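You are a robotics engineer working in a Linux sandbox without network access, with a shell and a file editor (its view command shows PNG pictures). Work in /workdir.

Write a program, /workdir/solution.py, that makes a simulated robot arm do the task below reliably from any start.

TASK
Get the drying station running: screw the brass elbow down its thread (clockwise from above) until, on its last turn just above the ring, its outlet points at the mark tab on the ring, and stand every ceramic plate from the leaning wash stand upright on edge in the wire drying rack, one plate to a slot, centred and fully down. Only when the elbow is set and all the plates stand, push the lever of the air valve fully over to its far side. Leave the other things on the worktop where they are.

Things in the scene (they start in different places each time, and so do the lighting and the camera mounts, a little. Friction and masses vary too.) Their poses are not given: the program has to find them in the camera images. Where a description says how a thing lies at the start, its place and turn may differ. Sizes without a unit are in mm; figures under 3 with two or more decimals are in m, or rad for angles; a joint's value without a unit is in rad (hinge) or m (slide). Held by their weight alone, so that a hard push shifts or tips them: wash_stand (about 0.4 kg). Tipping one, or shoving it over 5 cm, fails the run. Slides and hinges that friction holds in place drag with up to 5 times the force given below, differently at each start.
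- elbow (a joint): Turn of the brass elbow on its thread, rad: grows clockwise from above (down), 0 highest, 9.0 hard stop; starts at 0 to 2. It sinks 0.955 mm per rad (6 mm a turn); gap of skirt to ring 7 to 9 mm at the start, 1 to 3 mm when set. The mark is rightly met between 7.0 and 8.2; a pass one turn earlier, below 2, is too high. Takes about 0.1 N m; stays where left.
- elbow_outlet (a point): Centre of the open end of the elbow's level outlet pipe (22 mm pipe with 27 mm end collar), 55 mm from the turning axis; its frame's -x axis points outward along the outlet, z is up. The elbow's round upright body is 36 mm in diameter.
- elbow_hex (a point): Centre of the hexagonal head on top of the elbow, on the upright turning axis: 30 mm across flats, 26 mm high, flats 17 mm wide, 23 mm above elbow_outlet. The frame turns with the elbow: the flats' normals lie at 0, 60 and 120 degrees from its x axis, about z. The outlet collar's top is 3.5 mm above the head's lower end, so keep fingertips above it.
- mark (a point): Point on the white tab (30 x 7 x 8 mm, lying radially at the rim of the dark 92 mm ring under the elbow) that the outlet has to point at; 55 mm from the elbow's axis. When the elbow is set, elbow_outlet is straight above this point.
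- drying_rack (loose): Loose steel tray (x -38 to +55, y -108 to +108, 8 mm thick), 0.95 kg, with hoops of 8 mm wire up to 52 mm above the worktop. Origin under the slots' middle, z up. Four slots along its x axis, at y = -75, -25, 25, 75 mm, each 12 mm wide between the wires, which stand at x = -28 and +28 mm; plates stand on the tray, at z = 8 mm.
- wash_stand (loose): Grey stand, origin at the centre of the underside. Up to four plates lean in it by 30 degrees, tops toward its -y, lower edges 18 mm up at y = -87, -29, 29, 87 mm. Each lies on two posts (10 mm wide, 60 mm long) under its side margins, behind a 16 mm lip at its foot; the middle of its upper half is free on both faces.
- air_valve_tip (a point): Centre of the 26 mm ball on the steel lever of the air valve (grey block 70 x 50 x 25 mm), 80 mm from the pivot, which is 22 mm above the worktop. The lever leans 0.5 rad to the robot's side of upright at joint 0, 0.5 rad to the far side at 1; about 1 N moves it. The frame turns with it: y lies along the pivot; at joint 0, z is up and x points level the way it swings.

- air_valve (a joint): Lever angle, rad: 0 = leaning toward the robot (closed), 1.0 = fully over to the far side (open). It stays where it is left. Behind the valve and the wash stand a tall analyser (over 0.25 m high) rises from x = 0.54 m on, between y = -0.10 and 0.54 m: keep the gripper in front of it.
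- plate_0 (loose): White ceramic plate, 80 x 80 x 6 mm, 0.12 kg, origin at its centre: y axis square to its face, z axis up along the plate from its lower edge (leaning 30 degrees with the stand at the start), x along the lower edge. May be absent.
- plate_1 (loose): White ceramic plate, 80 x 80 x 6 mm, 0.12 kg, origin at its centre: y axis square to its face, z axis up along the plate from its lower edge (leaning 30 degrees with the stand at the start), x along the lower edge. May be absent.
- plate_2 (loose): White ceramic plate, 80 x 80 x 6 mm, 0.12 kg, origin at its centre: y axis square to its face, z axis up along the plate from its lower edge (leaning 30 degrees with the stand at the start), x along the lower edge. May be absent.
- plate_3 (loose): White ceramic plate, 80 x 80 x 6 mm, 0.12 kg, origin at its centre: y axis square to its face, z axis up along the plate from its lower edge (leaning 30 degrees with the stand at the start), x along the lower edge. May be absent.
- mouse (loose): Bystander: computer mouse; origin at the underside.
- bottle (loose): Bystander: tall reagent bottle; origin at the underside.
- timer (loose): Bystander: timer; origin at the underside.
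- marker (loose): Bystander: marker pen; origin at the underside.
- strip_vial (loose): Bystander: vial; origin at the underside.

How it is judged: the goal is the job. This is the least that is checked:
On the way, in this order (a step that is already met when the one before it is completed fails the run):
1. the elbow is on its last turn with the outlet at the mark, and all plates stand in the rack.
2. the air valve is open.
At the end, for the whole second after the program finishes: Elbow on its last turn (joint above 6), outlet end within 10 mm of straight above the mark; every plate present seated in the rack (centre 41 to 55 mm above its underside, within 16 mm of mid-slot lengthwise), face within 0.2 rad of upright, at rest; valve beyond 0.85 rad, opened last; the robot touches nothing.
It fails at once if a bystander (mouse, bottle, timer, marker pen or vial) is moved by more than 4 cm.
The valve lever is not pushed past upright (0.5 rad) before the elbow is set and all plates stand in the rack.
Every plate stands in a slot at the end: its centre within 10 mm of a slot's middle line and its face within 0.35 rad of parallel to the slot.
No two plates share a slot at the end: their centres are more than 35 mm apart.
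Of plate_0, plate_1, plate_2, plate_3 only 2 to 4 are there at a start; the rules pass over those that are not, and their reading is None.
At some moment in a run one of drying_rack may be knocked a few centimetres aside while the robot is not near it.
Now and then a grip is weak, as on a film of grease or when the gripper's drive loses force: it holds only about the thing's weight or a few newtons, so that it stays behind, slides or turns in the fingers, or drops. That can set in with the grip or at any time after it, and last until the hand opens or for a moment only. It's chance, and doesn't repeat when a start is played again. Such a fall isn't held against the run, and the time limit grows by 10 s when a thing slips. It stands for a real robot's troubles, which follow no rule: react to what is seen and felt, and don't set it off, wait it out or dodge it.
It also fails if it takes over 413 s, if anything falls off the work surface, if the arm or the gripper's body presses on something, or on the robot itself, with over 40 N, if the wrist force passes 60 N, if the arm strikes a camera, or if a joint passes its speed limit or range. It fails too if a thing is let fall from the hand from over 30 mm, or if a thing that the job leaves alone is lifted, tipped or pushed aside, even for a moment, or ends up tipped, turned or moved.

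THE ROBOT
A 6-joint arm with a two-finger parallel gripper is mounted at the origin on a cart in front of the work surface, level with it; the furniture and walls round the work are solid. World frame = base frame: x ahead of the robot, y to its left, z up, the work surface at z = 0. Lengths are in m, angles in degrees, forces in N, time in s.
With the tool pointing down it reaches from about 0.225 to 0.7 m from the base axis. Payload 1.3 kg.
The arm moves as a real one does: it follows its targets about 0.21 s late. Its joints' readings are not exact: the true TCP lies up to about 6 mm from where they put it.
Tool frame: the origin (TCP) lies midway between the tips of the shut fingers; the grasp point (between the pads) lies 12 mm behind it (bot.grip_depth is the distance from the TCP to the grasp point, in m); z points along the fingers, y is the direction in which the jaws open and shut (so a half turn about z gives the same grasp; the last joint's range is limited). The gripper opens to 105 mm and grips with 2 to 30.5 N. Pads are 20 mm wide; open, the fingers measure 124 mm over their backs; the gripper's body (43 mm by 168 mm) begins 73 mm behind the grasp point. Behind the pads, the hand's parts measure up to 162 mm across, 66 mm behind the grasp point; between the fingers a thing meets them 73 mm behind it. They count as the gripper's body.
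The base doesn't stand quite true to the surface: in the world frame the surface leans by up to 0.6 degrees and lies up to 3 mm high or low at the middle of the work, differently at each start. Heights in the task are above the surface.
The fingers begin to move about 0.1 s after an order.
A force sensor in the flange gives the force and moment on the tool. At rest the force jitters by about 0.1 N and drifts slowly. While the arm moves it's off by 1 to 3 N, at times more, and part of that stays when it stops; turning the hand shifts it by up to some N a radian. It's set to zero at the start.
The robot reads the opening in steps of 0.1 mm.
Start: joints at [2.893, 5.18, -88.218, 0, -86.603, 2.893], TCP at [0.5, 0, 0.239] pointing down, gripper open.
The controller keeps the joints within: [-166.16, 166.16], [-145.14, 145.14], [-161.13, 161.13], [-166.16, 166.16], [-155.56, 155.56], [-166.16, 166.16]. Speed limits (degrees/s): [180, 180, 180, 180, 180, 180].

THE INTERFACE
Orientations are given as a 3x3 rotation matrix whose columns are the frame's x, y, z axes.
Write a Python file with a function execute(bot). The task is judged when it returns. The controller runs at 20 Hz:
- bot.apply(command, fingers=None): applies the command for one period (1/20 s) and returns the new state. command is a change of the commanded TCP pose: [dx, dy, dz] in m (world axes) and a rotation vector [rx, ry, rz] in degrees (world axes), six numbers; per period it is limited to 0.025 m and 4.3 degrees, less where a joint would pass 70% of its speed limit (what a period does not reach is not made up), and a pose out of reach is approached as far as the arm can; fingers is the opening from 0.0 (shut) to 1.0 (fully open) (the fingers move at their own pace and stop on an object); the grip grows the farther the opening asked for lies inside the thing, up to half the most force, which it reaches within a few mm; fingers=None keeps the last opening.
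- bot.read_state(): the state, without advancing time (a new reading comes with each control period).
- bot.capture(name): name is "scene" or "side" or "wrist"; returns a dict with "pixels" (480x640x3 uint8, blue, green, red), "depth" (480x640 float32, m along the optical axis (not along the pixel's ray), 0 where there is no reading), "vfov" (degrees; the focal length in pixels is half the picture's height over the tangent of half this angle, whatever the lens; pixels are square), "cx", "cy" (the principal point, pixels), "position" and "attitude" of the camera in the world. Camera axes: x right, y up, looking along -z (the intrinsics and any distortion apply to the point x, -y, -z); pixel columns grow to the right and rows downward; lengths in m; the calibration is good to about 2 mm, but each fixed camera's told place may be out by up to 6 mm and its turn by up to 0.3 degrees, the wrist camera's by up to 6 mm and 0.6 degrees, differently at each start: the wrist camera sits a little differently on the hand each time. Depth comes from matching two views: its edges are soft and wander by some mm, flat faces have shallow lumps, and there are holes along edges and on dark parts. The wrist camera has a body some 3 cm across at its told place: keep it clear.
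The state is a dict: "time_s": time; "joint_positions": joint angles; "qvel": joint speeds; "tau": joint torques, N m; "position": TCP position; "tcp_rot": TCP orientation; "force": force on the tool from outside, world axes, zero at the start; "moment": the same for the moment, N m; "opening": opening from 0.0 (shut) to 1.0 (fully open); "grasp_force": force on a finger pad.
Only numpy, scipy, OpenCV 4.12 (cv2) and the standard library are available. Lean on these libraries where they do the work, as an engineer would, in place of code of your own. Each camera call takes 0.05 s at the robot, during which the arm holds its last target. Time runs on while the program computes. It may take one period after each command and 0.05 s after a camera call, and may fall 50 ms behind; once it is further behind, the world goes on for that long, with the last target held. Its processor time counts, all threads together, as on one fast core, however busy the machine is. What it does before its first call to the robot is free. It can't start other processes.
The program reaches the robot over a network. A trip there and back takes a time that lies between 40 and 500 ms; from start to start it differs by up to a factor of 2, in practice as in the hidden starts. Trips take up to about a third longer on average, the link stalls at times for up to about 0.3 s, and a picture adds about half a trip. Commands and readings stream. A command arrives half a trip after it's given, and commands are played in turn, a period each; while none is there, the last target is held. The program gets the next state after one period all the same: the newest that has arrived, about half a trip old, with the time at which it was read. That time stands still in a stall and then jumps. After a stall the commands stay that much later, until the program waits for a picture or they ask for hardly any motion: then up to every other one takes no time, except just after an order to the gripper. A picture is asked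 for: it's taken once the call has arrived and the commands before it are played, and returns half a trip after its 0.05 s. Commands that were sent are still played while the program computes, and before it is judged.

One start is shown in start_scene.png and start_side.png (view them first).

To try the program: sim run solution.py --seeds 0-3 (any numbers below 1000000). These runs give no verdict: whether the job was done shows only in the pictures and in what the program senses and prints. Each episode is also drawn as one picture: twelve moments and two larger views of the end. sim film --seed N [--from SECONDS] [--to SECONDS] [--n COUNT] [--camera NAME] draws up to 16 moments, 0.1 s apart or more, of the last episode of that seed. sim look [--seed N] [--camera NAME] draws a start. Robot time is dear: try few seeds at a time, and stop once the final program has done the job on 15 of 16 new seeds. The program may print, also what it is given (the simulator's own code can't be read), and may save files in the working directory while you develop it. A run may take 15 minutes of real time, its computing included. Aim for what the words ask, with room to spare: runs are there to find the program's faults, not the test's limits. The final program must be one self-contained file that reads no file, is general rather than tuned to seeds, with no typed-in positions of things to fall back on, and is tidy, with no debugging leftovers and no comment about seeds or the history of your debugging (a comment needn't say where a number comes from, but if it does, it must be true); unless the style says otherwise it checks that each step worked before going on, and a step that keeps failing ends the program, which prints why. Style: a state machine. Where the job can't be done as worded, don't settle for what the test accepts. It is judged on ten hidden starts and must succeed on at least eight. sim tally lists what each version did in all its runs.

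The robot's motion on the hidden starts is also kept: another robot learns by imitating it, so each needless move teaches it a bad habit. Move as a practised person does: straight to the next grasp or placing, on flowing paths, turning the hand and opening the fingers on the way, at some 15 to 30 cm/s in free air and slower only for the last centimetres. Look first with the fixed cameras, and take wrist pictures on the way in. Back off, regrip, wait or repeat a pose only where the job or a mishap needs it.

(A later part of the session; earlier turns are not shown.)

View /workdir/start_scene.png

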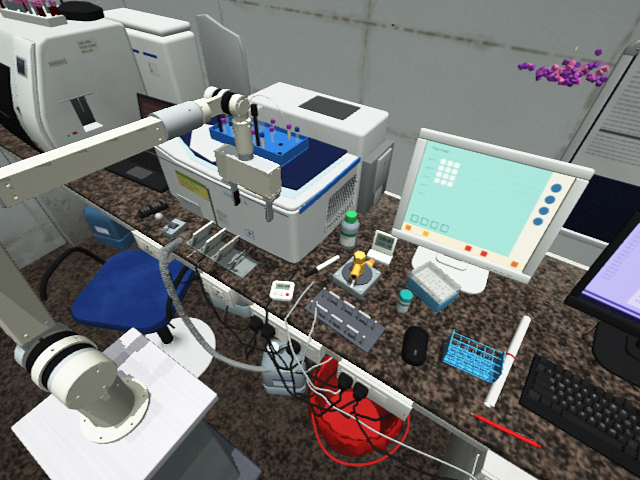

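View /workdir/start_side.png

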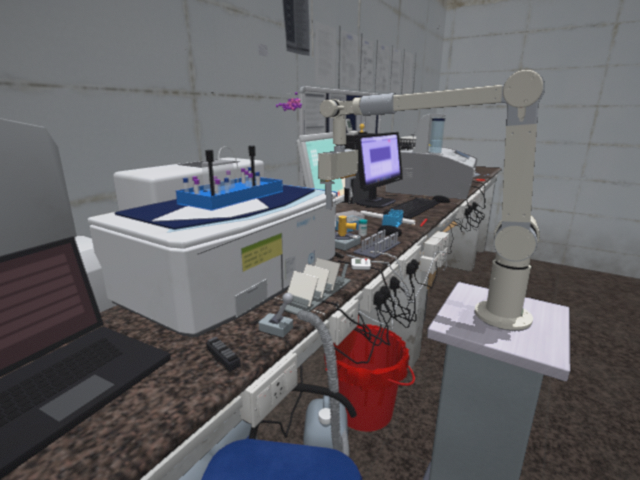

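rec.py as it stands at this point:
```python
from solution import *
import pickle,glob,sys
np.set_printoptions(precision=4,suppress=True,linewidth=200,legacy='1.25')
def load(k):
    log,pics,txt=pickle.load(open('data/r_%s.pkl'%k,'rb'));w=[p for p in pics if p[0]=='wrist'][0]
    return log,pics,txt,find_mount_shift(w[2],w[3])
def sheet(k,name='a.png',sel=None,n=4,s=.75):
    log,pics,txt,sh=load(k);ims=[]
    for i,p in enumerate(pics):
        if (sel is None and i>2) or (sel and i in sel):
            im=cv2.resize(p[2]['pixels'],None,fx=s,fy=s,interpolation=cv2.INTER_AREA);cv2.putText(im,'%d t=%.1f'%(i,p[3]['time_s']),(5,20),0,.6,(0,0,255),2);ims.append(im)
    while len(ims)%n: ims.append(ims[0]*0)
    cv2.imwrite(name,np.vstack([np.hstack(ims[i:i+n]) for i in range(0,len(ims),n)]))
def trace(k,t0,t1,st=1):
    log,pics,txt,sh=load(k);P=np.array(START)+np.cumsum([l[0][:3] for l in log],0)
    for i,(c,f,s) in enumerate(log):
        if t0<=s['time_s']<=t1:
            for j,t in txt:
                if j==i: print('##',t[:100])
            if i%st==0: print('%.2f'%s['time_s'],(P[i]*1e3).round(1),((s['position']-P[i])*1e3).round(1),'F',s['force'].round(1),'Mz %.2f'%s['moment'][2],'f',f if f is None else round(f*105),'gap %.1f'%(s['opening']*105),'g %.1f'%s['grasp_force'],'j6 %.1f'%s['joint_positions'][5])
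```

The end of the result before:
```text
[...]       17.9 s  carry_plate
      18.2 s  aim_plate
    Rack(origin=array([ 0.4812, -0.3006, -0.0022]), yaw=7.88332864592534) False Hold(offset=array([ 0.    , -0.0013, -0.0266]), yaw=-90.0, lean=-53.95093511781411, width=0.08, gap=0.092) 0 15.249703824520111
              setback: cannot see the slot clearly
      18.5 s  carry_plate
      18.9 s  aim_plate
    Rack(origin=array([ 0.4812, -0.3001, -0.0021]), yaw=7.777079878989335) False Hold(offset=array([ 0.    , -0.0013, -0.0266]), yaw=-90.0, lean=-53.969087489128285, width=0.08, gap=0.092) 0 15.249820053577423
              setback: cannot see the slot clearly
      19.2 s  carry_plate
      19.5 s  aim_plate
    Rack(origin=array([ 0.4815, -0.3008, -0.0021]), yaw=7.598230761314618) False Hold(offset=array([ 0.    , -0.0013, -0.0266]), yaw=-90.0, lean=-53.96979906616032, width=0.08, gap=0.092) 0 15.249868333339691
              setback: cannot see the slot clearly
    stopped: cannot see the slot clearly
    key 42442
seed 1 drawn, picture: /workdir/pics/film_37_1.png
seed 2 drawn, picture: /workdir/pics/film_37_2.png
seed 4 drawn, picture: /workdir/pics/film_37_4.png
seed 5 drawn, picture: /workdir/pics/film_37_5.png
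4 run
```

```bash
cd /workdir; rm data/r_29338.pkl data/r_51553.pkl; sim film --seed 2 --from 5 --to 12.5 --n 6 --camera wrist; sim film --seed 4 --from 5.5 --to 14.5 --n 6 --camera wrist; python3 -c "
from rec import *
sheet(42442,'a.png',(4,5,6,11));sheet(58106,'b.png',(4,5))
cv2.imwrite('a.png',np.vstack([cv2.imread('a.png'),cv2.imread('b.png')]));trace(42442,10.3,12.5,2)"; ls -t pics | head -3
```

View /workdir/a.png

```text
picture: /workdir/pics/part_0_2.png
picture: /workdir/pics/part_1_4.png
10.33 [ 463.2 -131.9   18.3] [-2.1  0.5  0.6] F [ 2.4  1.  -0.5] Mz 0.01 f None gap 105.0 g 0.0 j6 97.9
10.44 [ 463.2 -131.9   18.3] [-1.1  0.2 -0.3] F [ 1.9  1.6 -0.4] Mz 0.04 f None gap 105.0 g 0.0 j6 98.0
10.53 [ 463.2 -131.9   18.3] [-0.5  0.1 -0.4] F [ 2.1  1.9 -0.9] Mz 0.07 f 83 gap 105.0 g 0.0 j6 98.1
10.63 [ 463.2 -131.9   18.3] [-0.2  0.1 -0.5] F [ 2.   1.5 -0.7] Mz 0.06 f 83 gap 105.0 g 0.0 j6 98.1
10.73 [ 463.2 -131.9   18.3] [-0.1  0.  -0.5] F [ 2.1  1.4 -0.5] Mz 0.04 f 83 gap 104.7 g 0.0 j6 98.2
10.83 [ 463.2 -131.9   18.3] [-0.   0.  -0.5] F [ 2.   1.3 -0.6] Mz 0.05 f 83 gap 89.7 g 0.0 j6 98.2
10.93 [ 463.2 -131.9   18.3] [ 0.1  0.1 -0.4] F [ 2.   1.4 -0.5] Mz 0.05 f 83 gap 83.8 g 0.1 j6 98.2
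11.03 [ 463.2 -131.9   18.3] [ 0.1  0.1 -0.4] F [ 1.8  1.5 -0.4] Mz 0.06 f 83 gap 83.1 g 0.1 j6 98.2
11.12 [ 463.2 -131.9   18.3] [ 0.1  0.1 -0.4] F [ 2.3  1.3 -0.3] Mz 0.06 f None gap 83.0 g 0.1 j6 98.2
11.23 [ 463.2 -131.9   18.3] [ 0.1  0.1 -0.4] F [ 2.2  1.4 -0.5] Mz 0.06 f 0 gap 83.0 g 0.1 j6 98.2
11.33 [ 463.2 -131.9   18.3] [ 0.1  0.1 -0.4] F [ 2.4  1.3 -0.5] Mz 0.04 f 0 gap 83.0 g 0.1 j6 98.2
11.43 [ 463.2 -131.9   18.3] [ 0.1  0.1 -0.4] F [ 2.2  1.4 -0.3] Mz 0.07 f 0 gap 83.0 g 0.1 j6 98.2
##   11.5 s  swing_plate
11.54 [ 463.2 -131.9   18.3] [ 0.1  0.  -0.5] F [ 1.6  1.4 -0.5] Mz 0.03 f 79 gap 79.6 g 15.2 j6 98.2
11.63 [ 463.2 -131.9   18.3] [ 0.1  0.  -0.5] F [ 1.9  1.9 -0.5] Mz 0.03 f 79 gap 79.6 g 15.2 j6 98.2
11.73 [ 463.2 -131.9   18.3] [ 0.1  0.  -0.5] F [ 2.   1.5 -0.2] Mz 0.02 f 79 gap 79.6 g 15.2 j6 98.2
11.84 [ 463.2 -131.9   18.3] [ 0.1  0.  -0.5] F [ 1.9  1.7 -0.4] Mz 0.02 f 79 gap 79.6 g 15.2 j6 98.2
## light 0.0795625356938892 15.249199569225311
11.93 [ 463.3 -131.9   18.4] [ 0.1  0.  -0.6] F [ 1.6  1.6 -0.3] Mz 0.02 f None gap 79.6 g 15.2 j6 98.2
12.03 [ 463.4 -132.2   20.3] [-0.   0.3 -2.5] F [ 1.8  1.6 -0.5] Mz 0.02 f None gap 79.6 g 15.2 j6 98.2
12.12 [ 463.6 -132.8   25.3] [-0.3  1.  -7.5] F [ 2.   1.6 -0.3] Mz 0.03 f None gap 79.6 g 15.2 j6 98.2
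12.23 [ 464.  -133.7   32.1] [ -0.6   1.9 -14.3] F [ 1.8  1.6 -0.4] Mz 0.01 f None gap 79.6 g 15.2 j6 98.2
12.33 [ 464.3 -134.6   39.1] [ -1.2   2.7 -21.2] F [ 1.7  1.9 -0.6] Mz 0.09 f None gap 79.6 g 15.2 j6 98.1
12.44 [ 464.7 -135.5   46. ] [ -2.8   3.2 -27.2] F [ 2.4  1.8 -2.4] Mz 0.05 f None gap 79.6 g 15.2 j6 97.5
part_1_4.png
part_0_2.png
film_37_5.png
```

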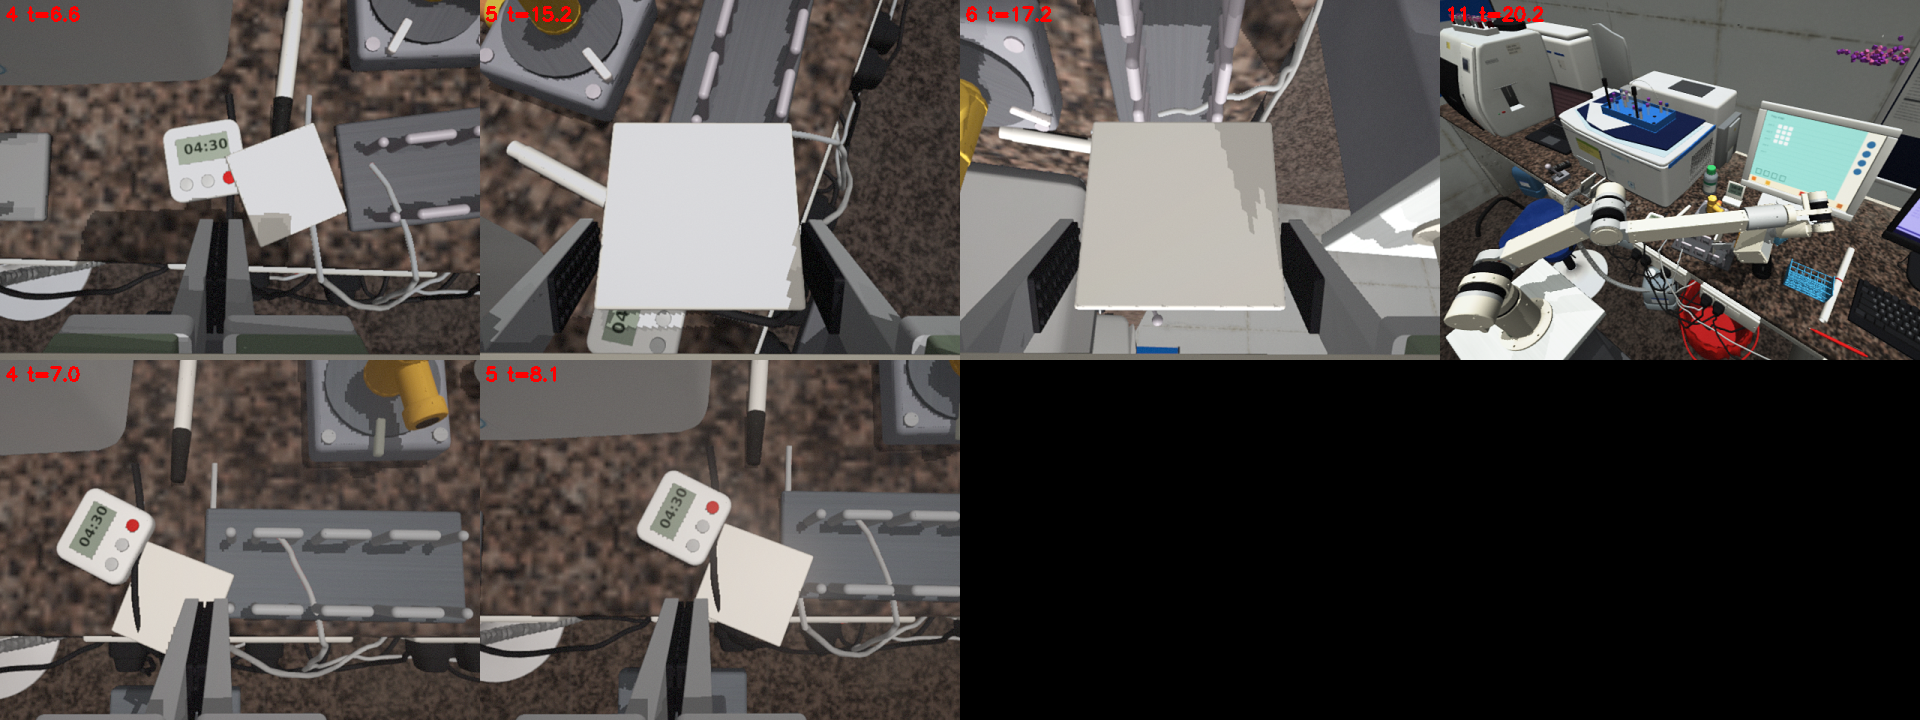

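View /workdir/pics/part_0_2.png

View /workdir/pics/part_1_4.png

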